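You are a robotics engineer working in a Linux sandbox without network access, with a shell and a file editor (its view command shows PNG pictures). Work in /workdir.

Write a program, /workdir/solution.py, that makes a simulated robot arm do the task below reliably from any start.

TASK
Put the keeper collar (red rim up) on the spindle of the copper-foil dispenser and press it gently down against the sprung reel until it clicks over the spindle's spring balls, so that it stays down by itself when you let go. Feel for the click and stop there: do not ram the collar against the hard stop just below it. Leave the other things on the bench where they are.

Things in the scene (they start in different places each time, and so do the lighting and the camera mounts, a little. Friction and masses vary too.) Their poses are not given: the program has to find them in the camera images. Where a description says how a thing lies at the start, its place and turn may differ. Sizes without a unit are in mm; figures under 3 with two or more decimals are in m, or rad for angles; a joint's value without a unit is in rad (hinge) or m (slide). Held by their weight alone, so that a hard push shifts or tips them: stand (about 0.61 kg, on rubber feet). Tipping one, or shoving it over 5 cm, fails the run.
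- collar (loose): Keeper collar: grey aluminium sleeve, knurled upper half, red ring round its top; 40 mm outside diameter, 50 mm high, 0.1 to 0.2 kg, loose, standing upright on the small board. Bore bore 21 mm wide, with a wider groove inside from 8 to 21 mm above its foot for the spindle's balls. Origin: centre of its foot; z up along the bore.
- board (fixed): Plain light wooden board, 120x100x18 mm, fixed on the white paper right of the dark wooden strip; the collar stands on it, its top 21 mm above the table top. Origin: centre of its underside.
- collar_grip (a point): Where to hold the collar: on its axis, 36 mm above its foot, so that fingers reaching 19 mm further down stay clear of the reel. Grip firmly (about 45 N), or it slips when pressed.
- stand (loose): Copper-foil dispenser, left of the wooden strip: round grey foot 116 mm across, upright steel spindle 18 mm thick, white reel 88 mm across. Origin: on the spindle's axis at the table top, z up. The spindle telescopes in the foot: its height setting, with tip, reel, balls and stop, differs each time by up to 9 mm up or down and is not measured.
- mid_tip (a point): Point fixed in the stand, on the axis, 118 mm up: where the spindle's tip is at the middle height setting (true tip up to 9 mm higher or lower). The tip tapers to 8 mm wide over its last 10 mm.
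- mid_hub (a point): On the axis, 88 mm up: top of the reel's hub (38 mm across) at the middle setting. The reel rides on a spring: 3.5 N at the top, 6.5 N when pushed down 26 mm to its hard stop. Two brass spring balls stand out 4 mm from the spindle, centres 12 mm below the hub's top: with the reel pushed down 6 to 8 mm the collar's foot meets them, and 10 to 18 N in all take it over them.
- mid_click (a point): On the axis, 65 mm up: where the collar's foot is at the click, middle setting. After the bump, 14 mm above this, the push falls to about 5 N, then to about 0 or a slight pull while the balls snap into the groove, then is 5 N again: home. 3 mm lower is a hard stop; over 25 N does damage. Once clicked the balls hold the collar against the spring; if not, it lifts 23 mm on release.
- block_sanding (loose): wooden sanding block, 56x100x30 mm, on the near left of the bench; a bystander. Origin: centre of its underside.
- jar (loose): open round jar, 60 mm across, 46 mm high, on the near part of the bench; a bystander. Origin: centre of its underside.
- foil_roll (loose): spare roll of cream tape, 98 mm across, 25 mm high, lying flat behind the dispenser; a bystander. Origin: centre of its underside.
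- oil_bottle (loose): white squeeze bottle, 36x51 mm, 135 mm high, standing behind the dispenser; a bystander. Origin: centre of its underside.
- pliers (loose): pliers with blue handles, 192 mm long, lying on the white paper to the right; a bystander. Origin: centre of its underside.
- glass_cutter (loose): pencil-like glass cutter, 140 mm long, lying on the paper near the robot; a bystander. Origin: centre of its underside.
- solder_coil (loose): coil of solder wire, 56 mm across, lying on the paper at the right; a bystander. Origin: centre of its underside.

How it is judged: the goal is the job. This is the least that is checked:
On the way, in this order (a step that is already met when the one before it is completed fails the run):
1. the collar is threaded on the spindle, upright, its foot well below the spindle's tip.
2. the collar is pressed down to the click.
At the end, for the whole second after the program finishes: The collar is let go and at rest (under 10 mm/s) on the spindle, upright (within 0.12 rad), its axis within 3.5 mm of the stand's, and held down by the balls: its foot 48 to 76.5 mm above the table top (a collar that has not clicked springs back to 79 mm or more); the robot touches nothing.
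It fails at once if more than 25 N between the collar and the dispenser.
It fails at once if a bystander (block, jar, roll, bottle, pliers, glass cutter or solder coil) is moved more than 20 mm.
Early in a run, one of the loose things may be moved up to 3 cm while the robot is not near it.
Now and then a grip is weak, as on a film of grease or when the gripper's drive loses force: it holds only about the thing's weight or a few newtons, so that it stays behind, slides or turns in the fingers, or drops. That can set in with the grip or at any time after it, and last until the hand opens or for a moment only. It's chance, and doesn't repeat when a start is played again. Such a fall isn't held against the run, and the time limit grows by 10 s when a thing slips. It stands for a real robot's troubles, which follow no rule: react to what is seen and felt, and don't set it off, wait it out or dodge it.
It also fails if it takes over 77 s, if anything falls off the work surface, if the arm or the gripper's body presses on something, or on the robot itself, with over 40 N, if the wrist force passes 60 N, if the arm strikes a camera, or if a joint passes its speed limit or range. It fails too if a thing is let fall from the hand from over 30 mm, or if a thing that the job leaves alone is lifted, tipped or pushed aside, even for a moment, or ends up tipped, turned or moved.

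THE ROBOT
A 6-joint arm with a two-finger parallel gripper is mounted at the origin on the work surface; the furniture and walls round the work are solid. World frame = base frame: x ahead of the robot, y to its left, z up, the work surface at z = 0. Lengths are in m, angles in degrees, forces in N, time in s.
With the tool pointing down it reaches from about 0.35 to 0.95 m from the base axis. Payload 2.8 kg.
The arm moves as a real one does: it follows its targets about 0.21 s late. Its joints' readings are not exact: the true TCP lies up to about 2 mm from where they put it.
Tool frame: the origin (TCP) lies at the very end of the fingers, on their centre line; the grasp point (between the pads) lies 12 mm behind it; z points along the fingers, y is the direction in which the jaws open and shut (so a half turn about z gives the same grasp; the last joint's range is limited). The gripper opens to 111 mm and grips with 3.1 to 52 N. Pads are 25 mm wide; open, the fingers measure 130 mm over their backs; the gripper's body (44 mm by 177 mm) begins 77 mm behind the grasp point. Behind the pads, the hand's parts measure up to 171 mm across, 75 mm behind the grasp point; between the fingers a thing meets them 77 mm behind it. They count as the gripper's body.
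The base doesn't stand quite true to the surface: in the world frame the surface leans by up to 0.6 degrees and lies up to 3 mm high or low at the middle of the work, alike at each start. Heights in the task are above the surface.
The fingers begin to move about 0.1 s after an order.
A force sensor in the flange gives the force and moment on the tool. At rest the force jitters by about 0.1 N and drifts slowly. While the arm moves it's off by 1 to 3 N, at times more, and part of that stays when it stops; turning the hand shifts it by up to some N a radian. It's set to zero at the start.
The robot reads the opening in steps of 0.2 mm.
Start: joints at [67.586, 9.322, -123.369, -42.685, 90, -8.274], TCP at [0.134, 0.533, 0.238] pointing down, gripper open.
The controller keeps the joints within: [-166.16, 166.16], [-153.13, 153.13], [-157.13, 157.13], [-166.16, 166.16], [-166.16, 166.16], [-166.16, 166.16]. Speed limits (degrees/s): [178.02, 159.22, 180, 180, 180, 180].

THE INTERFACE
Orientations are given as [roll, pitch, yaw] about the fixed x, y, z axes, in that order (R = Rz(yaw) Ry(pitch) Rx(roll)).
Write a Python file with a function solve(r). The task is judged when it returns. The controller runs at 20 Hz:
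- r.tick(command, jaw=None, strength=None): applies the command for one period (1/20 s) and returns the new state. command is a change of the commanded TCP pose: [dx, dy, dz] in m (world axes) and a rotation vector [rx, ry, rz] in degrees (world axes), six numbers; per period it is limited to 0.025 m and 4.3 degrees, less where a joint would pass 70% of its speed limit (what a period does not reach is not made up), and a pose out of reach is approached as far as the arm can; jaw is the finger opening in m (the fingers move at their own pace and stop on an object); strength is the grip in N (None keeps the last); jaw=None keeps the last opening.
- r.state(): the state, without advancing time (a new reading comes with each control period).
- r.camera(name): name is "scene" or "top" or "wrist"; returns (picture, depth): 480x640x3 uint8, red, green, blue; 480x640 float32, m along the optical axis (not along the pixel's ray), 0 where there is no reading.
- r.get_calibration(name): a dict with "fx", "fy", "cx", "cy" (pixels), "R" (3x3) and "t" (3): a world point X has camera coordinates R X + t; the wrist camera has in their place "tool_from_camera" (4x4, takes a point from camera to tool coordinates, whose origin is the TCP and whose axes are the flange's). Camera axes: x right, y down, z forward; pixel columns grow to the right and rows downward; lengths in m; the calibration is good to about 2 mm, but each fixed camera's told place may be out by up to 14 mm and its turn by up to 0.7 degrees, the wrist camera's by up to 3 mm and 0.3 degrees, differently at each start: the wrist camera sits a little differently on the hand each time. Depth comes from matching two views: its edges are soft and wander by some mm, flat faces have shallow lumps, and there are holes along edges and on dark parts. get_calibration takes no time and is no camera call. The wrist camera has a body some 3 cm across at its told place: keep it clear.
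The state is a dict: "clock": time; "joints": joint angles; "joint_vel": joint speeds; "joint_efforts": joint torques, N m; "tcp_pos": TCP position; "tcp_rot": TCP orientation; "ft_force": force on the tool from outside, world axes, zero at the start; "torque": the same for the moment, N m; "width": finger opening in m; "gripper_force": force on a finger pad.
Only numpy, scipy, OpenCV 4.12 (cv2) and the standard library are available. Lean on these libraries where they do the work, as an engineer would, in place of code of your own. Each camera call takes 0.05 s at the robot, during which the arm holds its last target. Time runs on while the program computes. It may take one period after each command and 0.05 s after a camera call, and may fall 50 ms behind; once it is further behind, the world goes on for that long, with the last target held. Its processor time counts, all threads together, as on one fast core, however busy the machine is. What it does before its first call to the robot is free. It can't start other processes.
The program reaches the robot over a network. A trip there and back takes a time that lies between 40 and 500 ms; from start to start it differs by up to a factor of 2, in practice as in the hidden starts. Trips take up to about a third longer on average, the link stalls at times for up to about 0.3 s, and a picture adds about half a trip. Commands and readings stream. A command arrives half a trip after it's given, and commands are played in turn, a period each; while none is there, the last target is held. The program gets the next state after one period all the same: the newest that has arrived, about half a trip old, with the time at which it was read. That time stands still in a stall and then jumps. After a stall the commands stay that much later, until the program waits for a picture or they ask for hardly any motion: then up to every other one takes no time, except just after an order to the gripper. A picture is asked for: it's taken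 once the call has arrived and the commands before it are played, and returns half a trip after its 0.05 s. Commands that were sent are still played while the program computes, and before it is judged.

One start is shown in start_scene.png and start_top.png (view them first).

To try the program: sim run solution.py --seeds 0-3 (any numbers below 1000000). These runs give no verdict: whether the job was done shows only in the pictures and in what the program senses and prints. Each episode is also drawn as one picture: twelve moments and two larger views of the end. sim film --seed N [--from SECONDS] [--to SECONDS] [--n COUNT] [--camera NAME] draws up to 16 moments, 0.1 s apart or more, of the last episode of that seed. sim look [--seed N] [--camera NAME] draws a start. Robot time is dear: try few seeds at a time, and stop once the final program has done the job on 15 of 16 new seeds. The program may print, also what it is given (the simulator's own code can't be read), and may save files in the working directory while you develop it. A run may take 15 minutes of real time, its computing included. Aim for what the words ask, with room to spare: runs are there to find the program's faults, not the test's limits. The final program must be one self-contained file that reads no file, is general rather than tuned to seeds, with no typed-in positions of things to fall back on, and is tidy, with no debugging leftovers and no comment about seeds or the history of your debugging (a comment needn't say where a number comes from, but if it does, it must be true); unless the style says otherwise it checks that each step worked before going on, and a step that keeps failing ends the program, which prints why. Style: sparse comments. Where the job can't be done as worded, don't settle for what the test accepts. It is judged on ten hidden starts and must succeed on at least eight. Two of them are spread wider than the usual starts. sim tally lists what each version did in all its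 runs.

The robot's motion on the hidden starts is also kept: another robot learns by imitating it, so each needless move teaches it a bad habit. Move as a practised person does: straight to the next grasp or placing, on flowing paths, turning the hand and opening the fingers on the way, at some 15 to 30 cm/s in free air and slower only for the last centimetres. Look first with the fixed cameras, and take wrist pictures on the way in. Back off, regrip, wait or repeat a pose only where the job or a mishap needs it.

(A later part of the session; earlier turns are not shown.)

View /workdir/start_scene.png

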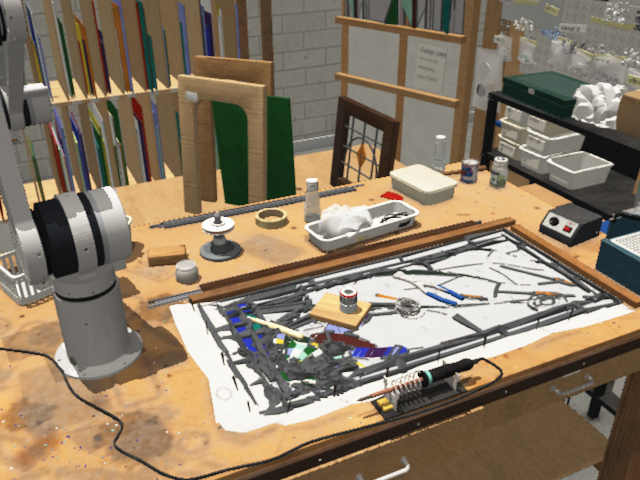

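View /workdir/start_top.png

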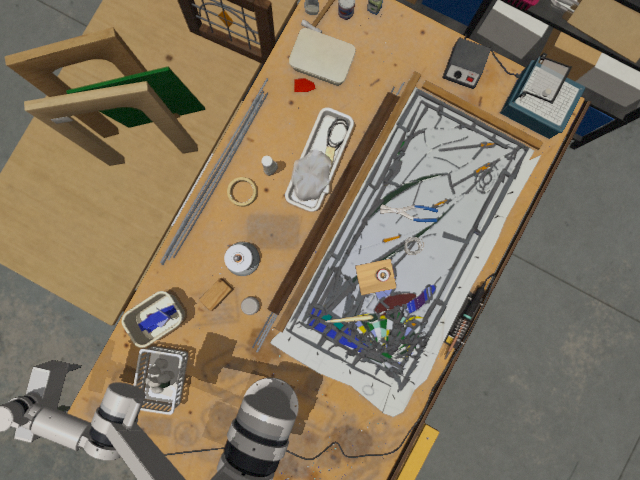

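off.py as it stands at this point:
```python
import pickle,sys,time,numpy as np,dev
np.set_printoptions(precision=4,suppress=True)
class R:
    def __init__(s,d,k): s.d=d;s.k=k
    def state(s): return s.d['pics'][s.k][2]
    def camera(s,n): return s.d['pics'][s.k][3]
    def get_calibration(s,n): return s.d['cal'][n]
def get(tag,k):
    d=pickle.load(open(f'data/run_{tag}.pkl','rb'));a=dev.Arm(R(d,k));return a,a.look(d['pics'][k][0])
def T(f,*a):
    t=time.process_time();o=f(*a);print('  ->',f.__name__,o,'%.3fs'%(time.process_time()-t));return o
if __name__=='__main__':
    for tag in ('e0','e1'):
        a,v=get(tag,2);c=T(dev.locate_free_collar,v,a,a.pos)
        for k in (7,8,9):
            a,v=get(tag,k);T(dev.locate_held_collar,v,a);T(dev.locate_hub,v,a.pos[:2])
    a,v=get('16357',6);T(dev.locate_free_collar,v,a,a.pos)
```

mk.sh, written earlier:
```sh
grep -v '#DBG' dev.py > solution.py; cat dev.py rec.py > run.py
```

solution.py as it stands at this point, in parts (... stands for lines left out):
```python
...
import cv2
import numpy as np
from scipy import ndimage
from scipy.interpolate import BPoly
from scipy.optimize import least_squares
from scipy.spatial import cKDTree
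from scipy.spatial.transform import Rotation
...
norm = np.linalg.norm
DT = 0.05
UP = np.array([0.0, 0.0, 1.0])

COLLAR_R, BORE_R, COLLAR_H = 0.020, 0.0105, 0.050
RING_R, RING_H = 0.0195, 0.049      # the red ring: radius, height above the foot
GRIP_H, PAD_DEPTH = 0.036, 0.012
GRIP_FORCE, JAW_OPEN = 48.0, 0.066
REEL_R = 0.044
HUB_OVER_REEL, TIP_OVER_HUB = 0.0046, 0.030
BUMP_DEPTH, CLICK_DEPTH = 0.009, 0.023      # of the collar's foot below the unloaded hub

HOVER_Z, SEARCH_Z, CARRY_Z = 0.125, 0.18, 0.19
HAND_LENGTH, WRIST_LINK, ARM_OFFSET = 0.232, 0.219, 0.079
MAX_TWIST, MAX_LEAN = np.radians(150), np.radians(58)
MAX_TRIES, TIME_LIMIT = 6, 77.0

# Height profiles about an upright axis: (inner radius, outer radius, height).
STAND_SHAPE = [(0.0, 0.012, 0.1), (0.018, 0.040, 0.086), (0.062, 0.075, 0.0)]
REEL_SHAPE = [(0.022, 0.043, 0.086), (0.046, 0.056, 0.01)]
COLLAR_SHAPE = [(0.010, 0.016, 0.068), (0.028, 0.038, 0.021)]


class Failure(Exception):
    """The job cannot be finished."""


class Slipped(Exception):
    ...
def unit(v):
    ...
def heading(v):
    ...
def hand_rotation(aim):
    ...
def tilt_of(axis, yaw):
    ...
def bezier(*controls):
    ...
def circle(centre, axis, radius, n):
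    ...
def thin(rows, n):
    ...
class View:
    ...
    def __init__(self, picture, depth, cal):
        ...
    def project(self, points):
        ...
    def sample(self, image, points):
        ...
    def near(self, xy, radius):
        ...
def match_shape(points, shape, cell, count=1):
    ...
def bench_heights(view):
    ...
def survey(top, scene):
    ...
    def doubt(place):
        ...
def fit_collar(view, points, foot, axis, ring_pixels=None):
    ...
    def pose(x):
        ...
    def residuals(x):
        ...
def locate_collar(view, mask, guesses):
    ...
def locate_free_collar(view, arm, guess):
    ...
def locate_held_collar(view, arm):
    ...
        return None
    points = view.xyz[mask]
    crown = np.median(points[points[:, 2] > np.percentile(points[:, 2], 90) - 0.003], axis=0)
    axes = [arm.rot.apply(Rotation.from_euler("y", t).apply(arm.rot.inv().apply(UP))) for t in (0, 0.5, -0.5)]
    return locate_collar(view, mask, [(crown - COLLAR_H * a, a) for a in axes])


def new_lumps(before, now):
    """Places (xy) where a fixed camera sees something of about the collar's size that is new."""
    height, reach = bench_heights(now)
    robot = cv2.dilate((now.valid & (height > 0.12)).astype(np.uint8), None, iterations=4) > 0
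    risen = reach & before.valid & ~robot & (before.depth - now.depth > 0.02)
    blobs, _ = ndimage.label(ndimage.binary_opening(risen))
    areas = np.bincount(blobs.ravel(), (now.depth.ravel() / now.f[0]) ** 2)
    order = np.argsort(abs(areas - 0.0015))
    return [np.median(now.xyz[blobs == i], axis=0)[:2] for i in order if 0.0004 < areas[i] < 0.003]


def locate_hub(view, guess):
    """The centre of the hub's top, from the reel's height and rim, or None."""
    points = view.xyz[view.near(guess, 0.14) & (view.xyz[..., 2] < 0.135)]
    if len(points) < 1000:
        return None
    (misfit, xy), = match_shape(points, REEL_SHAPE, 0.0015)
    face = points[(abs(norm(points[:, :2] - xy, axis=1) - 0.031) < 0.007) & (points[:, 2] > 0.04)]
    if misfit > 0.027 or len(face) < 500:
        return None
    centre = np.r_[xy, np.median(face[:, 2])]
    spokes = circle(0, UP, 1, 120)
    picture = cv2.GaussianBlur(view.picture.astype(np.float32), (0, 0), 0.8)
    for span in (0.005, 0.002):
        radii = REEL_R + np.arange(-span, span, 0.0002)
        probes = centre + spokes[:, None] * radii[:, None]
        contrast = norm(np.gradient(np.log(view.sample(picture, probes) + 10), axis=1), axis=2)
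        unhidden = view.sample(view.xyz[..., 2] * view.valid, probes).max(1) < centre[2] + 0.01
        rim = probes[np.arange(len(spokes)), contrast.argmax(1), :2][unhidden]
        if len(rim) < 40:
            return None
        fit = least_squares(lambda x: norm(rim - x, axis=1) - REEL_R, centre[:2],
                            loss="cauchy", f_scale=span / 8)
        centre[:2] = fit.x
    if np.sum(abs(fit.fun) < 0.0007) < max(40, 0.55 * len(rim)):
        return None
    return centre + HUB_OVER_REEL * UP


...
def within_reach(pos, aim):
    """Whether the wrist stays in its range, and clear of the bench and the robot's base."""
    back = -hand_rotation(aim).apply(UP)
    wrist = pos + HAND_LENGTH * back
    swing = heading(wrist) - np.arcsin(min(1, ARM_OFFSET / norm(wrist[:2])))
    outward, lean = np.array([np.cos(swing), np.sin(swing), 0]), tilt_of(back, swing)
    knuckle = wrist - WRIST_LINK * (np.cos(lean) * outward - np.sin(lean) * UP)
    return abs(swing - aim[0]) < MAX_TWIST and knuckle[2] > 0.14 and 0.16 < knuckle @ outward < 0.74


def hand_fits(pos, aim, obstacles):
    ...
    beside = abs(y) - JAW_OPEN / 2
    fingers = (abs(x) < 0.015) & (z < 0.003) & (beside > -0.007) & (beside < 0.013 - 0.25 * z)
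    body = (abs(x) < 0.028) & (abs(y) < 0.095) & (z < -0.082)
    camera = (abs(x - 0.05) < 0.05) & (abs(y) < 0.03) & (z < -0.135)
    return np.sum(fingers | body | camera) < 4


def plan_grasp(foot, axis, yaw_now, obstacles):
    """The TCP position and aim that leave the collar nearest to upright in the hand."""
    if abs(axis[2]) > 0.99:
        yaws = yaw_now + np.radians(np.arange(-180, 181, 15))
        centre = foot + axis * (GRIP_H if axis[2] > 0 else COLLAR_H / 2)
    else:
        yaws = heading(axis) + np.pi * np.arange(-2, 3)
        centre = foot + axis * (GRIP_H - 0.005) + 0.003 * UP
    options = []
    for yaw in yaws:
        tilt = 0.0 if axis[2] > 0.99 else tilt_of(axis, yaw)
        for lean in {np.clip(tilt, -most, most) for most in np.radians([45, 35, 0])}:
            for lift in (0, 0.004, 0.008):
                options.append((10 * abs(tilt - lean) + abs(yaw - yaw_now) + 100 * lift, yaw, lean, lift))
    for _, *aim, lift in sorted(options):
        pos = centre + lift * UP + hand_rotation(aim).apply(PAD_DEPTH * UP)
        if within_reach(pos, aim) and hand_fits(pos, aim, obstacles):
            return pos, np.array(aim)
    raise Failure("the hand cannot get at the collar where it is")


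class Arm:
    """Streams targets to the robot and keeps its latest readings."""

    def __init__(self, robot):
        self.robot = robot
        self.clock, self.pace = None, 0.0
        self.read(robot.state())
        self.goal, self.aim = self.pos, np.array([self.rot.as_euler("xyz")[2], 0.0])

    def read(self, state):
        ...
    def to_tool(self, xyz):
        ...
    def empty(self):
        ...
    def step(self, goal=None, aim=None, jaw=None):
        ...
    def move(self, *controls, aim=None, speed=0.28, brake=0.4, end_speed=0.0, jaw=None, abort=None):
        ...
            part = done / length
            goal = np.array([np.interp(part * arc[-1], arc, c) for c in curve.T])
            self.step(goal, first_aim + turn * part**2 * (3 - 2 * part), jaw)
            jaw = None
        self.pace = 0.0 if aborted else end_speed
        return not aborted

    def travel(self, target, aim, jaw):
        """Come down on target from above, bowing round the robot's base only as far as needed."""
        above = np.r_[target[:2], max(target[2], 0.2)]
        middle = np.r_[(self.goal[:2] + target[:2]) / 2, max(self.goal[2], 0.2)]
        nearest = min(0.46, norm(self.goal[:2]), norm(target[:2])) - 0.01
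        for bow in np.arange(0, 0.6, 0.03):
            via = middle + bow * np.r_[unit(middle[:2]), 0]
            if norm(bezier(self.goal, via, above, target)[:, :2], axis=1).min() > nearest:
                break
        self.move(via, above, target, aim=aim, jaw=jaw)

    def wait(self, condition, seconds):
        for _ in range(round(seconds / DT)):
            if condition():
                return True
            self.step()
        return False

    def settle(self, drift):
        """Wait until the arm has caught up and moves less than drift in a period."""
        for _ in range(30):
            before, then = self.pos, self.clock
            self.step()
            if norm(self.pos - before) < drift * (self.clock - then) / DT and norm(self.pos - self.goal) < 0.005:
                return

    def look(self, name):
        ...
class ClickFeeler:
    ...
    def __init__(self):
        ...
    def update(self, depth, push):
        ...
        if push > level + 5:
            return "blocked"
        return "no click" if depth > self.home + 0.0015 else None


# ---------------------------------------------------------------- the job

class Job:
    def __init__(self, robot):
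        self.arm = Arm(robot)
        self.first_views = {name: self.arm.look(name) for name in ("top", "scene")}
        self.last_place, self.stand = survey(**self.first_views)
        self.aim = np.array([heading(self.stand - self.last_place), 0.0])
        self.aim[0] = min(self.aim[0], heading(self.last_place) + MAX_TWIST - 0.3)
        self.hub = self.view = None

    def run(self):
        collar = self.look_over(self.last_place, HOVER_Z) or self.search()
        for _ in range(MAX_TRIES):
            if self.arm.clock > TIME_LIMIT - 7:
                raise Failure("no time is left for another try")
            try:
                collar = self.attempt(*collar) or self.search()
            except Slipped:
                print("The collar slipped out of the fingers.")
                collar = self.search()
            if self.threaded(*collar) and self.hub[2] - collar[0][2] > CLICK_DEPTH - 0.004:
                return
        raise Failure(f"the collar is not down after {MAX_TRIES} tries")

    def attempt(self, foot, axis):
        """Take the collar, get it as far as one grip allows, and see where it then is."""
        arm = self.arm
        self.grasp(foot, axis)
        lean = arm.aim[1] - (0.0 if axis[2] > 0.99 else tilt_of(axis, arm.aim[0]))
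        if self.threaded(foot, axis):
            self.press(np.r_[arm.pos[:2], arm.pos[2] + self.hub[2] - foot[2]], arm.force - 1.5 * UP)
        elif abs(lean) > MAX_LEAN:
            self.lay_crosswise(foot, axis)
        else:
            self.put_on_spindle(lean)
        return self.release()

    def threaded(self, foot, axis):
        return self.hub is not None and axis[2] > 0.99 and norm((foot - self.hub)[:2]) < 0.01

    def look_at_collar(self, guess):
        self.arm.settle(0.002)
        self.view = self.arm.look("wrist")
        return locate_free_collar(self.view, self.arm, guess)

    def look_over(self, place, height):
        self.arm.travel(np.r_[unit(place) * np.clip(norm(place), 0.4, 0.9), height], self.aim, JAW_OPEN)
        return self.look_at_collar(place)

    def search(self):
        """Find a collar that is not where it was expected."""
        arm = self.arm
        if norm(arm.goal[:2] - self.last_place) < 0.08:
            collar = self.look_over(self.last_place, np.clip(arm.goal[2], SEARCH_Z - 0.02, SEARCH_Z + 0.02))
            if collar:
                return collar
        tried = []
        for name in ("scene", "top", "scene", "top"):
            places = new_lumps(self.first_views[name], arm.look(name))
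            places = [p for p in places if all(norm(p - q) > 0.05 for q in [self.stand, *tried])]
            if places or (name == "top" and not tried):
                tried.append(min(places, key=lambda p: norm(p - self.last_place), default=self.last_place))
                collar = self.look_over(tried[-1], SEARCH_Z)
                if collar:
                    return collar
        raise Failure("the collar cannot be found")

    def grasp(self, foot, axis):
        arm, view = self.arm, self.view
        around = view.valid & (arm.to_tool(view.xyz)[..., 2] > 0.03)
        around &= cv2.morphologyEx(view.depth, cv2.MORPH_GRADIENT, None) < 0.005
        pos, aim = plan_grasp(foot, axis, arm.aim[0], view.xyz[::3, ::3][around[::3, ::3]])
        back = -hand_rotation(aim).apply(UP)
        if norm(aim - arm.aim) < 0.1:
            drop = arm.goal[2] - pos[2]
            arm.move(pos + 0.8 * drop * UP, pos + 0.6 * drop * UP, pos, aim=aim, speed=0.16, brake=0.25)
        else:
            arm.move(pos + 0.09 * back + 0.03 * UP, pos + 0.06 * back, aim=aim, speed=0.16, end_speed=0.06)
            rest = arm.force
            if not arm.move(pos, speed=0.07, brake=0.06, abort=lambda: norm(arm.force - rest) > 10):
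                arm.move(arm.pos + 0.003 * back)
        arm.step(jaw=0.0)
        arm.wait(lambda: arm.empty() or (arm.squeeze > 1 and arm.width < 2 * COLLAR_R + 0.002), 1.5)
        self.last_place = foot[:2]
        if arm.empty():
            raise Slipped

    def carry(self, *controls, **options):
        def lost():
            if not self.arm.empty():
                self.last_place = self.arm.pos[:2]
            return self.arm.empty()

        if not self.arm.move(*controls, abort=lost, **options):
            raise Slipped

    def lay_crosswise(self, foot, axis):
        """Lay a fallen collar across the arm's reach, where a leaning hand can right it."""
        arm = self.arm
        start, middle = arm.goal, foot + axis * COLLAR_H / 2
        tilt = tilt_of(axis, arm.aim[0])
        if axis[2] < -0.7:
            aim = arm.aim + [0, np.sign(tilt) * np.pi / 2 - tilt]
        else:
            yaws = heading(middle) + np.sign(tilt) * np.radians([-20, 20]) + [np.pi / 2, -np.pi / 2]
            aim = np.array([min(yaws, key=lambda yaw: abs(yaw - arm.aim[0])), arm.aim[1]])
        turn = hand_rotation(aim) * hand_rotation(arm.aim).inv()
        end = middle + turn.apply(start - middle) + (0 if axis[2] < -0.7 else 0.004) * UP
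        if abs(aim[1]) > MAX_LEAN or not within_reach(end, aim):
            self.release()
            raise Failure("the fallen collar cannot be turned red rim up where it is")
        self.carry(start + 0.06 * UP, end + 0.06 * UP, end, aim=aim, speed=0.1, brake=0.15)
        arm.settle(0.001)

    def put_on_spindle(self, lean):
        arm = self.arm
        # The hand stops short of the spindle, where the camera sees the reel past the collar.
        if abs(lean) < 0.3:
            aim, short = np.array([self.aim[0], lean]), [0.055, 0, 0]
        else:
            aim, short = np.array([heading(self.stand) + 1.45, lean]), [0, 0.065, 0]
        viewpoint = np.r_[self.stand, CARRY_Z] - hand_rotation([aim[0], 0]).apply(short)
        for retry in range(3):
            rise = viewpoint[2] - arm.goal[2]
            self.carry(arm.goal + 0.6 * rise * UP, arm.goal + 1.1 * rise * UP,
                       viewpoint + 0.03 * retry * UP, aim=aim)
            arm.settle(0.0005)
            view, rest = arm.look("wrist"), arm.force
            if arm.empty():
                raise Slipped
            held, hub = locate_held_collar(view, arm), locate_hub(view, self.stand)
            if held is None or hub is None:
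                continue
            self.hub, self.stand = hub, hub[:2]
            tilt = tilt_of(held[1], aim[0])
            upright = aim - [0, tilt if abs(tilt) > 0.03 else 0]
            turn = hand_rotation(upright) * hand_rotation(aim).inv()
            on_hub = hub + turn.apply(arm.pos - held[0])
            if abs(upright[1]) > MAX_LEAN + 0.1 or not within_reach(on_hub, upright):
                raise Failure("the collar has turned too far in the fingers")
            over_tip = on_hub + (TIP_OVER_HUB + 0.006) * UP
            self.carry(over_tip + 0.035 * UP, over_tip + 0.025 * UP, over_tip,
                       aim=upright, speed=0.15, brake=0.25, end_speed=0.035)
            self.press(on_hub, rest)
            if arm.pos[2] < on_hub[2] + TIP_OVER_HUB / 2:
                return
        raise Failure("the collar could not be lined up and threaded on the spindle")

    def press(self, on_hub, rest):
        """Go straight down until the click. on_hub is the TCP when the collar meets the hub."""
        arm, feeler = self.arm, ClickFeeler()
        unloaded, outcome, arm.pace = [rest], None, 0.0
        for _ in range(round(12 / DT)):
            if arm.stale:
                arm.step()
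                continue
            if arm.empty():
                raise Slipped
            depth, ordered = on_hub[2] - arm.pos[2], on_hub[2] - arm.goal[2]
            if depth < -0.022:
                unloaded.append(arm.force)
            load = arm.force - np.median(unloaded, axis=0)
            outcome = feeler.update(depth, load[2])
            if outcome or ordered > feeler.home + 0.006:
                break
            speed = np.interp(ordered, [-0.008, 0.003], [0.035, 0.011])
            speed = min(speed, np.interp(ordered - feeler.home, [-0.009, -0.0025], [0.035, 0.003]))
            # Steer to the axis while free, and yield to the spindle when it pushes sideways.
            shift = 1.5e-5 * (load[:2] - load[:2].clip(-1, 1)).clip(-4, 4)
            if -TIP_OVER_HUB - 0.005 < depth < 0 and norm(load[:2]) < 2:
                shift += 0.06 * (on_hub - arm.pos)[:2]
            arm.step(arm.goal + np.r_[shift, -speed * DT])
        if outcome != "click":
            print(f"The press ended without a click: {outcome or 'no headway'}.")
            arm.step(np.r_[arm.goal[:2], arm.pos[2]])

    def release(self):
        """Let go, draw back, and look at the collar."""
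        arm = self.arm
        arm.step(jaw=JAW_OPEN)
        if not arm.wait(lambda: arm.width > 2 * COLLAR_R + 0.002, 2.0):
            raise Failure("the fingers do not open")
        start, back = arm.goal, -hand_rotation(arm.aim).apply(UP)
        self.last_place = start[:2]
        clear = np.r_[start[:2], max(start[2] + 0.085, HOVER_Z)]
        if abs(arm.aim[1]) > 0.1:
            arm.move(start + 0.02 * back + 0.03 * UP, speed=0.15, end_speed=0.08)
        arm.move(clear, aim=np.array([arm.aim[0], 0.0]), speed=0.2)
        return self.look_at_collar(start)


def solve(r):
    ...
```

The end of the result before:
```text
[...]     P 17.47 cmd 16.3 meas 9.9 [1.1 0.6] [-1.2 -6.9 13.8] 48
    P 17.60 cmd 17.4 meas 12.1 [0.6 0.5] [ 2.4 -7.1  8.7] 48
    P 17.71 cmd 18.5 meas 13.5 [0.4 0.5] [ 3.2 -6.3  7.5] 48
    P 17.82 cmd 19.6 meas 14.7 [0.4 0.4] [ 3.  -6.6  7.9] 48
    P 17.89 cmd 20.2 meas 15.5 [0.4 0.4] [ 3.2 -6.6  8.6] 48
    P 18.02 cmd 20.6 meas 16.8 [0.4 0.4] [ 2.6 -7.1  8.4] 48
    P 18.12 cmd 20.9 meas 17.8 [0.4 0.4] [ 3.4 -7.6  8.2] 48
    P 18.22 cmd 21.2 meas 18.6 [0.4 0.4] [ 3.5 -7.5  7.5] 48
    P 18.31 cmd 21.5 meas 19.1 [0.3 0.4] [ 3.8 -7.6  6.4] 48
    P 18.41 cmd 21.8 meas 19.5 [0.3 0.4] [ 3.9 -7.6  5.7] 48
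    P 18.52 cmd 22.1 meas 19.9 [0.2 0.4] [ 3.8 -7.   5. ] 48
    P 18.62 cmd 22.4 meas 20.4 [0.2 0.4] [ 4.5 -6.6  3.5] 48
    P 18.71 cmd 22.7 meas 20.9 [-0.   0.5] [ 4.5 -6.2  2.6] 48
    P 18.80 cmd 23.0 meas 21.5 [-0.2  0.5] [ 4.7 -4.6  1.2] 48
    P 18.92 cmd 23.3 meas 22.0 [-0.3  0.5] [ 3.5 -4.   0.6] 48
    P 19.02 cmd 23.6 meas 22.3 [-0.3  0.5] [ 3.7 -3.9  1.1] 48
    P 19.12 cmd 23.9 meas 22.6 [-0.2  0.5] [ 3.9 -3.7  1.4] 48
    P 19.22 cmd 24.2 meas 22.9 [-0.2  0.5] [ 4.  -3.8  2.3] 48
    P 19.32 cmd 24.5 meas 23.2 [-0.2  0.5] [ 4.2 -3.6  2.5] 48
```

```bash
cd /workdir; python3 - <<'E'
s=open('dev.py').read()
def sub(a,b,new):
    global s
    i=s.index(a);j=s.index(b,i);s=s[:i]+new+s[j:]
def rep(a,b):
    global s
    assert s.count(a)==1,a;s=s.replace(a,b)
sub('def new_lumps','def locate_hub','''def new_lumps(before, now, first_place):
    """(has red, xy) of each collar-sized thing that is new, or is where the collar first stood."""
    height, reach = bench_heights(now)
    robot = cv2.dilate((now.valid & (height > 0.12)).astype(np.uint8), None, iterations=4) > 0
    risen = (before.depth - now.depth > 0.02) & (height > 0.015)
    stayed = now.near(first_place, 0.06) & (height > first_place[2] + 0.02)
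    blobs, _ = ndimage.label(ndimage.binary_opening(reach & ~robot & (risen | stayed)))
    areas = np.bincount(blobs.ravel(), (now.depth.ravel() / now.f[0]) ** 2)
    reddish = ndimage.binary_dilation(now.red, iterations=2)
    return [(reddish[blobs == i].any(), np.median(now.xyz[blobs == i], axis=0)[:2])
            for i in np.flatnonzero((areas > 0.0004) & (areas < 0.0035))]


''')
rep('''    return abs(swing - aim[0]) < MAX_TWIST and knuckle[2] > 0.14 and 0.16 < knuckle @ outward < 0.74''',
'''    return abs(swing - aim[0]) < MAX_TWIST and knuckle[2] > 0.14 and 0.17 < knuckle @ outward < 0.74''')
sub('def plan_grasp','class Arm','''def plan_grasp(foot, axis, yaw_now, obstacles):
    """The TCP position and aim that leave the collar nearest to upright in the hand."""
    middle = foot + axis * COLLAR_H / 2
    half_turns = np.pi * np.arange(-2, 3)
    any_yaw = yaw_now + np.radians(np.arange(-180, 181, 15))
    leans = np.radians([-45, -35, -20, 0, 20, 35, 45])
    if axis[2] > UPRIGHT:
        grips = [(0, yaw, 0.0, foot + axis * GRIP_H) for yaw in any_yaw]
    else:
        yaws = any_yaw if axis[2] < -UPRIGHT else heading(axis) + half_turns
        grips = [(abs(tilt_of(axis, yaw) - lean), yaw, lean, middle + axis * [0.005, 0.005, 0] + 0.003 * UP)
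                 for yaw in yaws for lean in leans]
    if abs(axis[2]) < 0.2:
        grips += [(np.pi + abs(lean), yaw, lean, middle + 0.006 * UP)       # by its two ends
                  for yaw in heading(axis) + np.pi / 2 + half_turns for lean in leans]
    options = [(10 * cost + abs(yaw - yaw_now) + 100 * lift, np.array([yaw, lean]), centre + lift * UP)
               for cost, yaw, lean, centre in grips for lift in (0, 0.003, 0.006)]
    for _, aim, centre in sorted(options, key=lambda option: option[0]):
        pos = centre + hand_rotation(aim).apply(PAD_DEPTH * UP)
        if within_reach(pos, aim) and hand_fits(pos, aim, obstacles):
            return pos, aim
    raise Failure("the hand cannot get at the collar where it is")


''')
rep("MAX_TRIES, TIME_LIMIT","UPRIGHT = np.cos(np.radians(8))\nMAX_TRIES, TIME_LIMIT")
rep("0.125, 0.18, 0.19","0.125, 0.17, 0.195")
sub('    def wait(self','    def settle','''    def close_jaws(self):
        """True once the fingers press firmly, False if they meet nothing or stop without force."""
        self.step(jaw=0.0)
        still = 0
        for _ in range(40):
            before = self.width
            self.step()
            still += not self.stale and before == self.width < COLLAR_H + 0.003
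            if self.empty() or still > 3:
                break
            if self.squeeze > GRIP_FORCE / 2:
                return True
        return False

    def open_jaws(self):
        free = self.width + 0.002
        for tick in range(40):
            self.step(jaw=None if tick else JAW_OPEN)
            if self.width > free:
                return
        raise Failure("the fingers do not open")

''')
sub('class Job:','    def put_on_spindle','''class Job:
    def __init__(self, robot):
        self.arm = Arm(robot)
        self.first_views = {name: self.arm.look(name) for name in ("top", "scene")}
        self.last_place, self.stand = survey(**self.first_views)
        self.board = np.r_[self.last_place, BOARD_Z]
        yaw = min(heading(self.stand - self.last_place), heading(self.last_place) + MAX_TWIST - 0.3)
        self.aim = np.array([yaw, 0.0])
        self.hub = self.view = None
        self.jaw_offset = 0.0       # of the jaws' centre along their axis, as the wrist camera sees it

    def run(self):
        collar = self.look_over(self.last_place, HOVER_Z) or self.search()
        self.board = collar[0]
        for _ in range(MAX_TRIES):
            if self.arm.clock > TIME_LIMIT - 7:
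                raise Failure("no time is left for another try")
            try:
                collar = self.attempt(*collar) or self.search()
            except Slipped:
                print("The collar slipped out of the fingers.")
                collar = self.search()
            if self.threaded(*collar) and self.hub[2] - collar[0][2] > CLICK_DEPTH - 0.004:
                print("final", collar[0] - self.hub, collar[1])  #DBG
                return
        raise Failure(f"the collar is not down after {MAX_TRIES} tries")

    def attempt(self, foot, axis):
        """Take the collar, get it as far as one grip allows, and see where it then is."""
        arm = self.arm
        self.grasp(foot, axis)
        tilt = 0.0 if axis[2] > UPRIGHT else tilt_of(axis, arm.aim[0])
        if self.threaded(foot, axis):
            self.press(arm.pos + (self.hub[2] - foot[2]) * UP, arm.force - COLLAR_WEIGHT * UP)
        elif arm.width > COLLAR_H - 0.004:
            self.lay_on_board(foot, axis, arm.aim[1], (0, np.pi))
        elif abs(arm.aim[1] - tilt) > MAX_LEAN:
            self.lay_on_board(foot, axis, arm.aim[1] + np.sign(tilt) * np.pi / 2 - tilt, (-np.pi / 2, np.pi / 2))
        else:
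            self.put_on_spindle(arm.aim[1] - tilt)
        return self.release()

    def threaded(self, foot, axis):
        return self.hub is not None and axis[2] > UPRIGHT and norm((foot - self.hub)[:2]) < 0.01

    def go_over(self, place, height):
        xy = unit(place[:2]) * np.clip(norm(place[:2]), 0.4, 0.9)
        self.arm.travel(np.r_[xy, height], self.aim, JAW_OPEN)

    def look_over(self, place, height):
        self.go_over(place, height)
        return self.look_at_collar(place)

    def look_at_collar(self, guess):
        """The collar's pose or None. A fallen one must be seen at rest, with what is round it."""
        arm, seen = self.arm, None
        for _ in range(12):
            arm.settle(0.002)
            self.view = arm.look("wrist")
            collar = locate_free_collar(self.view, arm, guess)
            if collar is None:
                return None
            foot, axis = collar
            if seen is not None and norm(foot - seen) < 0.002:
                return collar
            if norm((foot - arm.pos)[:2]) > 0.09 and norm(foot[:2] - guess[:2]) > 0.03:
                guess = foot
                self.go_over(foot, SEARCH_Z)
            elif axis[2] > UPRIGHT:
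                return collar
            seen = foot
        raise Failure("the collar keeps rolling")

    def search(self):
        """Find a collar that is not where it was expected."""
        tried = []
        if norm(self.last_place - self.stand) < 0.03:
            collar = self.look_over(self.stand, SEARCH_Z)
            if collar:
                return collar
        for _ in range(4):
            lumps = [lump for name, before in self.first_views.items()
                     for lump in new_lumps(before, self.arm.look(name), self.board)]
            print("lumps", lumps)  #DBG
            lumps.sort(key=lambda lump: (norm(lump[1] - self.stand) < 0.075, not lump[0],
                                         norm(lump[1] - self.last_place)))
            places = [xy for _, xy in lumps] + [self.last_place, self.board[:2]]
            places = [xy for xy in places if all(norm(xy - old) > 0.05 for old in tried)]
            if not places:
                break
            tried.append(places[0])
            collar = self.look_over(places[0], SEARCH_Z)
            if collar:
                return collar
        raise Failure("the collar cannot be found")

    def grasp(self, foot, axis):
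        arm, view = self.arm, self.view
        around = view.valid & (arm.to_tool(view.xyz)[..., 2] > 0.015)
        around &= cv2.morphologyEx(view.depth, cv2.MORPH_GRADIENT, None) < 0.005
        pos, aim = plan_grasp(foot, axis, arm.aim[0], view.xyz[::3, ::3][around[::3, ::3]])
        print("grasp", arm.clock, pos, np.degrees(aim))  #DBG
        pos = pos - hand_rotation(aim).apply([0, self.jaw_offset, 0])
        back = -hand_rotation(aim).apply(UP)
        if norm(aim - arm.aim) < 0.1:
            drop = arm.goal[2] - pos[2]
            arm.move(pos + 0.8 * drop * UP, pos + 0.6 * drop * UP, pos, aim=aim, speed=0.16, brake=0.25)
        else:
            arm.move(pos + 0.09 * back + 0.03 * UP, pos + 0.06 * back, aim=aim, speed=0.16, end_speed=0.06)
            rest = arm.force
            if not arm.move(pos, speed=0.06, brake=0.04, abort=lambda: norm(arm.force - rest) > 8):
                arm.move(arm.pos + 0.003 * back)
        self.last_place = foot[:2]
        for _ in range(3):
            if arm.close_jaws():
                return
            if arm.empty():
                raise Slipped
            print("The grip is weak: taking hold again.")
            arm.open_jaws()
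        raise Failure("the gripper does not grip firmly")

    def carry(self, *controls, **options):
        def lost():
            if not self.arm.empty():
                self.last_place = self.arm.pos[:2]
            return self.arm.empty()

        if not self.arm.move(*controls, abort=lost, **options):
            raise Slipped

    def lay_on_board(self, foot, axis, lean, bearings):
        """Lay a fallen collar across the arm's reach, where a leaning hand can right it."""
        arm = self.arm
        yaws = heading(self.board) + np.array(bearings)
        aims = [np.array([yaw, lean]) for yaw in sorted(yaws, key=lambda yaw: abs(yaw - arm.aim[0]))]
        for aim in aims:
            turn = hand_rotation(aim) * hand_rotation(arm.aim).inv()
            end = self.board + COLLAR_R * UP + turn.apply(arm.pos - foot - axis * COLLAR_H / 2)
            if within_reach(end, aim):
                lift = min(0.05 + norm(end - arm.goal), 0.22) * UP
                self.carry(arm.goal + lift, end + lift, end, aim=aim, speed=0.2, brake=0.12)
                arm.settle(0.001)
                return
        self.release()
        raise Failure("the fallen collar cannot be turned red rim up")

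''')
rep('''            self.hub, self.stand = hub, hub[:2]
''','''            self.hub, self.stand = hub, hub[:2]
            self.jaw_offset = arm.rot.inv().apply(held[0] + GRIP_H * held[1] - arm.pos)[1]
''')
rep("(TIP_OVER_HUB + 0.006) * UP","(TIP_OVER_HUB + 0.012) * UP")
rep("if -TIP_OVER_HUB - 0.005 < depth","if -TIP_OVER_HUB < depth")
rep("1.5e-5","2.5e-5")
sub("        arm.step(jaw=JAW_OPEN)\n        if not arm.wait","        start, back = arm.goal","        arm.open_jaws()\n")
rep("REEL_R = 0.044","COLLAR_WEIGHT, BOARD_Z, REEL_R = 1.5, 0.021, 0.044")
rep("(0.028, 0.038, 0.021)","(0.028, 0.038, BOARD_Z)")
sub('    def travel','    def close_jaws','''    def travel(self, target, aim, jaw):
        """Come down on target from above, bowing round the robot's base only as far as needed."""
        if self.goal[2] < HOVER_Z:
            self.move(np.r_[self.goal[:2], target[2]], jaw=jaw)
        height = max(target[2], min(0.2, target[2] + norm((target - self.goal)[:2])))
        above = np.r_[target[:2], height]
        middle = np.r_[(self.goal[:2] + target[:2]) / 2, max(self.goal[2], height)]
        nearest = min(0.46, norm(self.goal[:2]), norm(target[:2])) - 0.01
        for bow in np.arange(0, 0.6, 0.03):
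            via = middle + bow * np.r_[unit(middle[:2]), 0]
            if norm(bezier(self.goal, via, above, target)[:, :2], axis=1).min() > nearest:
                break
        self.move(via, above, target, aim=aim, jaw=jaw)

''')
open('dev.py','w').write(s)
E
sh mk.sh
cat > t.py <<'E'
from off import *
for tag,ks,pl in (('f16840',(3,5),[.414,-.279,.023]),('f18560',(3,),[.354,-.273,.023])):
    for k in ks:
        a,v=get(tag,k);n=a.robot.d['pics'][k][0];T(dev.new_lumps,get(tag,0 if n=='top' else 1)[1],v,np.array(pl))
import cv2
a,view=get('f18560',4);c=T(dev.locate_free_collar,view,a,a.pos)
around = view.valid & (a.to_tool(view.xyz)[..., 2] > 0.015)&(cv2.morphologyEx(view.depth, cv2.MORPH_GRADIENT, None) < 0.005)
T(dev.plan_grasp,*c,1.3,view.xyz[::3, ::3][around[::3, ::3]])
E
python3 t.py
```

```text
  -> new_lumps [(np.False_, array([ 0.5208, -0.01  ], dtype=float32)), (np.True_, array([ 0.4009, -0.2886], dtype=float32))] 0.022s
  -> new_lumps [(np.True_, array([ 0.4195, -0.2789], dtype=float32))] 0.019s
  -> new_lumps [(np.False_, array([0.4745, 0.0396], dtype=float32)), (np.True_, array([ 0.3086, -0.2042], dtype=float32))] 0.023s
  -> locate_free_collar None 0.078s
Traceback (most recent call last):
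  File "/workdir/t.py", line 8, in <module>
    T(dev.plan_grasp,*c,1.3,view.xyz[::3, ::3][around[::3, ::3]])
    ~^^^^^^^^^^^^^^^^^^^^^^^^^^^^^^^^^^^^^^^^^^^^^^^^^^^^^^^^^^^^
TypeError: Value after * must be an iterable, not NoneType
```

```bash
cd /workdir; sed -i 's/pos = pos - hand_rotation(aim).apply(\[0, self.jaw_offset, 0\])/pos = pos - arm.rot.apply([0, self.jaw_offset, 0])/' dev.py; sed -i "s/get('f18560',4)/get('f18560',-1)/" t.py; python3 t.py 2>&1 | tail -4; grep -n jaw_offset dev.py
```

```text
  -> new_lumps [(np.False_, array([0.4745, 0.0396], dtype=float32)), (np.True_, array([ 0.3086, -0.2042], dtype=float32))] 0.022s
collar [ 0.3242 -0.223   0.024 ] [-0.9994  0.0331 -0.0031] 0.99 [244, 0] 3767
  -> locate_free_collar (array([ 0.3249, -0.223 ,  0.0234]), array([-0.9992,  0.0321,  0.023 ])) 0.049s
  -> plan_grasp (array([ 0.3001, -0.2181,  0.0247]), array([ 1.5387, -0.3491])) 0.013s
486:        self.jaw_offset = 0.0       # of the jaws' centre along their axis, as the wrist camera sees it
579:        pos = pos - arm.rot.apply([0, self.jaw_offset, 0])
644:            self.jaw_offset = arm.rot.inv().apply(held[0] + GRIP_H * held[1] - arm.pos)[1]
```

```bash
cd /workdir; sh mk.sh; (cat run.py fault.py; echo "FAULTS={'16840':('stay',0),'16699':('weak',2),'16357':('drop',.22),'18560':('drop',.12),'16885':('drop',.03)}") > inj.py
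sim run inj.py --seeds 0-4 > o.txt; grep -v '^    P ' o.txt;  awk '/^seed 1:/{f=1} /^seed 2:/{exit} f&&/^    P /' o.txt | tail -66 | awk 'NR%4==0'
```

```text
seed 0: ran (21.03 s, 0.22 s of it while the program computed)
  peaks (forces smoothed over 0.04 s; joint_speed as a share of its limit): {'wrist_N': 13.53, 'joint_speed': 0.32}
  printed:
    FAULT ('stay', 0)
    collar [ 0.4138 -0.2799  0.0231] [0.0001 0.0102 0.9999] 0.97 [568, 114] 4768
    grasp 4.7583 [ 0.4139 -0.2794  0.0471] [68.3852  0.    ]
    The collar slipped out of the fingers.
    lumps [(np.False_, array([ 0.5517, -0.0099], dtype=float32)), (np.True_, array([ 0.4228, -0.2758], dtype=float32)), (np.False_, array([ 0.5229, -0.0132], dtype=float32)), (np.True_, array([ 0.3982, -0.2922], dtype=float32))]
    collar [ 0.413  -0.2788  0.0223] [0.0049 0.0145 0.9999] 0.96 [372, 90] 3268
    grasp 8.9917 [ 0.4133 -0.2781  0.0462] [68.3852  0.    ]
    collar [ 0.5275 -0.0126  0.1711] [0.002  0.0126 0.9999] 0.96 [856, 142] 11326
    hub 0.0155 [0.5387 0.0163] [0.5377 0.0141 0.0894] 101 98
    held 13.1167 [-0.0007  0.0004  0.0248] [-0.0033  0.0111  0.9999] [0.5369 0.0145 0.1188]
    outcome click 18.0667 depth 22.6 peak 14.4 at 8.4 dip -1.1 level 6.4
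    collar [0.5379 0.0138 0.0713] [-0.0099  0.0054  0.9999] 0.79 [599, 130] 5470
    final [ 0.0004  0.0004 -0.0229] [-0.0106  0.0073  0.9999]
    The collar is on the spindle and stays down.
    tag 16840
    weak 19 [(6.27, 39.2), (6.31, 26.7), (6.9, 0.0), (6.97, 0.0), (7.02, 0.0), (7.07, 0.0)]
seed 1: ran (22.52 s, 0.22 s of it while the program computed)
  peaks (forces smoothed over 0.04 s; joint_speed as a share of its limit): {'wrist_N': 13.35, 'joint_speed': 0.33}
  printed:
    FAULT ('weak', 2)
    collar [ 0.3761 -0.3106  0.0226] [-0.0058  0.0143  0.9999] 0.96 [456, 94] 4645
    grasp 5.075 [ 0.3758 -0.3099  0.0465] [64.7406  0.    ]
    collar [0.5426 0.0854 0.1709] [-0.0017  0.0221  0.9998] 0.95 [925, 151] 11260
    hub 0.0145 [0.5987 0.1058] [0.5983 0.1053 0.0791] 120 115
    held 9.3917 [ 0.0022 -0.0001  0.0252] [-0.0048  0.017   0.9998] [0.6005 0.1051 0.1088]
    outcome no bump 13.4417 depth 17.3 peak 8.7 at 9.2 dip inf level 0.0
    The press ended without a click: no bump.
    collar [0.5991 0.1059 0.0845] [-0.0139  0.0121  0.9998] 0.9 [591, 114] 6048
    grasp 15.0583 [0.5987 0.1063 0.1084] [64.7406  0.    ]
    outcome click 19.45 depth 22.8 peak 15.0 at 8.1 dip -0.2 level 8.0
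    collar [0.5988 0.1053 0.0609] [-0.0096  0.0045  0.9999] 0.79 [529, 108] 5537
    final [ 0.0009  0.0005 -0.0229] [-0.0196 -0.0051  0.9998]
    The collar is on the spindle and stays down.
    tag 16699
    weak 0 []
seed 2: ran (40.17 s, 0.5 s of it while the program computed)
  peaks (forces smoothed over 0.04 s; joint_speed as a share of its limit): {'wrist_N': 12.93, 'joint_speed': 0.37}
  printed:
    FAULT ('drop', 0.22)
    collar [ 0.4018 -0.4494  0.0234] [0.0001 0.01   0.9999] 0.96 [559, 113] 4801
    grasp 5.4083 [ 0.4018 -0.4489  0.0473] [65.1428  0.    ]
    The collar slipped out of the fingers.
    lumps [(np.False_, array([0.6922, 0.1266], dtype=float32)), (np.True_, array([ 0.4978, -0.057 ], dtype=float32)), (np.True_, array([ 0.4849, -0.0398], dtype=float32))]
    collar [0.6242 0.0139 0.0201] [-0.6875  0.7262  0.0018] 0.99 [243, 0] 4924
    collar [0.6258 0.0147 0.0208] [-0.6799  0.7331 -0.0183] 0.99 [331, 0] 3914
    collar [0.6248 0.015  0.0198] [-0.6909  0.7228 -0.0145] 0.99 [342, 0] 3887
    grasp 12.5333 [0.6083 0.0323 0.0135] [43.6275  0.    ]
    collar [ 0.3825 -0.4657  0.0434] [ 0.7499  0.6616 -0.008 ] 0.98 [0, 530] 6316
    collar [ 0.3832 -0.4652  0.0444] [ 0.7456  0.6663 -0.0133] 0.99 [0, 549] 6416
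    grasp 21.7667 [ 0.3991 -0.4509  0.0386] [41.5454 45.    ]
    collar [0.5928 0.0828 0.1738] [0.0003 0.0062 1.    ] 0.96 [891, 133] 11273
    hub 0.0228 [0.6797 0.1132] [0.6751 0.1111 0.082 ] 63 23
    collar [0.5929 0.0829 0.2035] [0.0022 0.013  0.9999] 0.96 [919, 130] 11214
    hub 0.0245 [0.6597 0.097 ] [0.659  0.0914 0.0812] 49 49
    held 30.6 [-0.0002  0.0059  0.0222] [-0.0011  0.0165  0.9999] [0.6587 0.0973 0.108 ]
    outcome click 36.4 depth 24.1 peak 14.5 at 10.5 dip -1.3 level 7.0
    collar [0.6587 0.0921 0.0639] [-0.0138  0.0091  0.9999] 0.81 [543, 106] 5362
    final [-0.0002  0.0013 -0.022 ] [-0.0113 -0.0007  0.9999]
    The collar is on the spindle and stays down.
    tag 16357
    weak 17 [(8.66, 0.0), (8.71, 0.0), (8.76, 0.0), (8.81, 0.0), (8.87, 0.0), (8.92, 0.0)]
seed 3: ran (12.02 s, 0.23 s of it while the program computed)
  peaks (forces smoothed over 0.04 s; joint_speed as a share of its limit): {'wrist_N': 3.0, 'joint_speed': 0.41}
  printed:
    FAULT ('drop', 0.12)
    collar [ 0.3538 -0.2731  0.023 ] [0.0004 0.0099 1.    ] 0.97 [581, 154] 4555
    grasp 5.0667 [ 0.3539 -0.2727  0.0468] [75.9638  0.    ]
    The collar slipped out of the fingers.
    lumps [(np.False_, array([0.491 , 0.0612], dtype=float32)), (np.True_, array([ 0.3291, -0.2197], dtype=float32)), (np.False_, array([0.4746, 0.0587], dtype=float32)), (np.False_, array([0.4616, 0.0553], dtype=float32)), (np.True_, array([ 0.3086, -0.2095], dtype=float32))]
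    collar [ 0.2635 -0.268   0.0251] [-0.3827  0.9237 -0.0203] 0.95 [264, 0] 2418
    collar [ 0.2635 -0.2665  0.0244] [-0.3886  0.9213 -0.0178] 0.98 [225, 0] 2369
    Stopped: the hand cannot get at the collar where it is.
    tag 18560
    weak 17 [(6.36, 32.2), (7.57, 4.3), (7.91, 0.0), (7.97, 0.0), (8.02, 0.0), (8.07, 0.0)]
seed 4: ran (35.53 s, 0.32 s of it while the program computed)
  peaks (forces smoothed over 0.04 s; joint_speed as a share of its limit): {'wrist_N': 12.72, 'joint_speed': 0.4}
  printed:
    FAULT ('drop', 0.03)
    collar [ 0.4808 -0.4115  0.0227] [-0.0044  0.0095  0.9999] 0.95 [600, 107] 4745
    grasp 5.3583 [ 0.4806 -0.411   0.0466] [82.4054  0.    ]
    The collar slipped out of the fingers.
    lumps [(np.False_, array([0.5875, 0.1532], dtype=float32)), (np.False_, array([ 0.5655, -0.2918], dtype=float32)), (np.False_, array([0.5554, 0.1477], dtype=float32)), (np.False_, array([ 0.5582, -0.2923], dtype=float32))]
    collar [ 0.5809 -0.2967  0.0043] [-0.014   0.0122  0.9998] 0.95 [0, 0] 2700
    collar [ 0.5798 -0.2964  0.003 ] [-0.0002  0.0134  0.9999] 0.96 [0, 0] 2726
    grasp 10.375 [ 0.583  -0.2883  0.0255] [ 67.4054 -45.    ]
    collar [ 0.4946 -0.3881  0.0413] [-0.6257 -0.7801  0.0019] 0.99 [281, 0] 6321
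    collar [ 0.4956 -0.3883  0.042 ] [-0.6178 -0.7863  0.0044] 0.99 [248, 0] 6305
    grasp 19.3417 [ 0.4832 -0.4041  0.0366] [ 51.535 -45.   ]
    collar [0.4784 0.1731 0.174 ] [-0.0132  0.0066  0.9999] 0.98 [1152, 0] 13460
    hub 0.0161 [0.5678 0.1623] [0.567  0.1623 0.0786] 112 95
    held 26.1167 [ 0.0009 -0.0046  0.0216] [-0.0164  0.0157  0.9997] [0.5679 0.1578 0.1047]
    outcome click 31.6833 depth 23.8 peak 14.3 at 9.2 dip -0.1 level 6.6
    collar [0.5664 0.162  0.0602] [-0.0099  0.003   0.9999] 0.82 [507, 104] 5196
    final [-0.0006  0.0004 -0.0232] [-0.0089 -0.0013  1.    ]
    The collar is on the spindle and stays down.
    tag 16885
    weak 18 [(7.92, 0.0), (7.95, 0.0), (8.02, 0.0), (8.07, 0.0), (8.11, 0.0), (8.16, 0.0)]
seed 0 drawn, picture: /workdir/pics/film_31_0.png
seed 1 drawn, picture: /workdir/pics/film_31_1.png
seed 2 drawn, picture: /workdir/pics/film_31_2.png
seed 3 drawn, picture: /workdir/pics/film_31_3.png
seed 4 drawn, picture: /workdir/pics/film_31_4.png
5 run
    P 16.36 cmd 0.7 meas -0.8 [0. 0.] [0.  0.  1.5] 48
    P 16.56 cmd 3.4 meas -0.8 [-0.  0.] [-0.  -0.   0.9] 48
    P 16.75 cmd 5.6 meas 0.5 [0.2 0. ] [-1.3  0.1  5.2] 48
    P 16.96 cmd 7.8 meas 3.2 [ 0. -0.] [ 0.9 -0.2  5.2] 48
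    P 17.16 cmd 10.0 meas 5.4 [-0.1 -0. ] [1.  0.3 5.5] 48
    P 17.35 cmd 12.2 meas 7.4 [-0.1  0. ] [-1.3  0.3  8.9] 48
    P 17.52 cmd 14.4 meas 8.6 [0.3 0. ] [-3.6 -0.6 14.9] 48
    P 17.76 cmd 16.6 meas 11.4 [ 0.1 -0. ] [-0.9 -1.1  8.7] 48
    P 17.96 cmd 18.8 meas 14.0 [-0.3 -0.1] [ 0.2 -0.9  7.3] 48
    P 18.16 cmd 20.4 meas 16.1 [-0.3 -0.1] [ 0.3 -1.7  8. ] 48
    P 18.35 cmd 21.0 meas 18.2 [-0.4 -0.1] [ 0.8 -1.8  7.5] 48
    P 18.55 cmd 21.6 meas 19.9 [-0.8 -0.1] [ 1.3 -1.7  4.5] 48
    P 18.76 cmd 22.2 meas 20.7 [-0.9 -0.1] [ 2.  -2.2  3. ] 48
    P 18.96 cmd 22.8 meas 21.4 [-1.  -0.1] [ 2.5 -2.2  1.1] 48
    P 19.16 cmd 23.4 meas 22.1 [-1.  -0.1] [ 2.2 -2.4 -0.2] 48
    P 19.34 cmd 24.0 meas 22.6 [-0.9 -0.1] [ 1.6 -2.   0.6] 48
```

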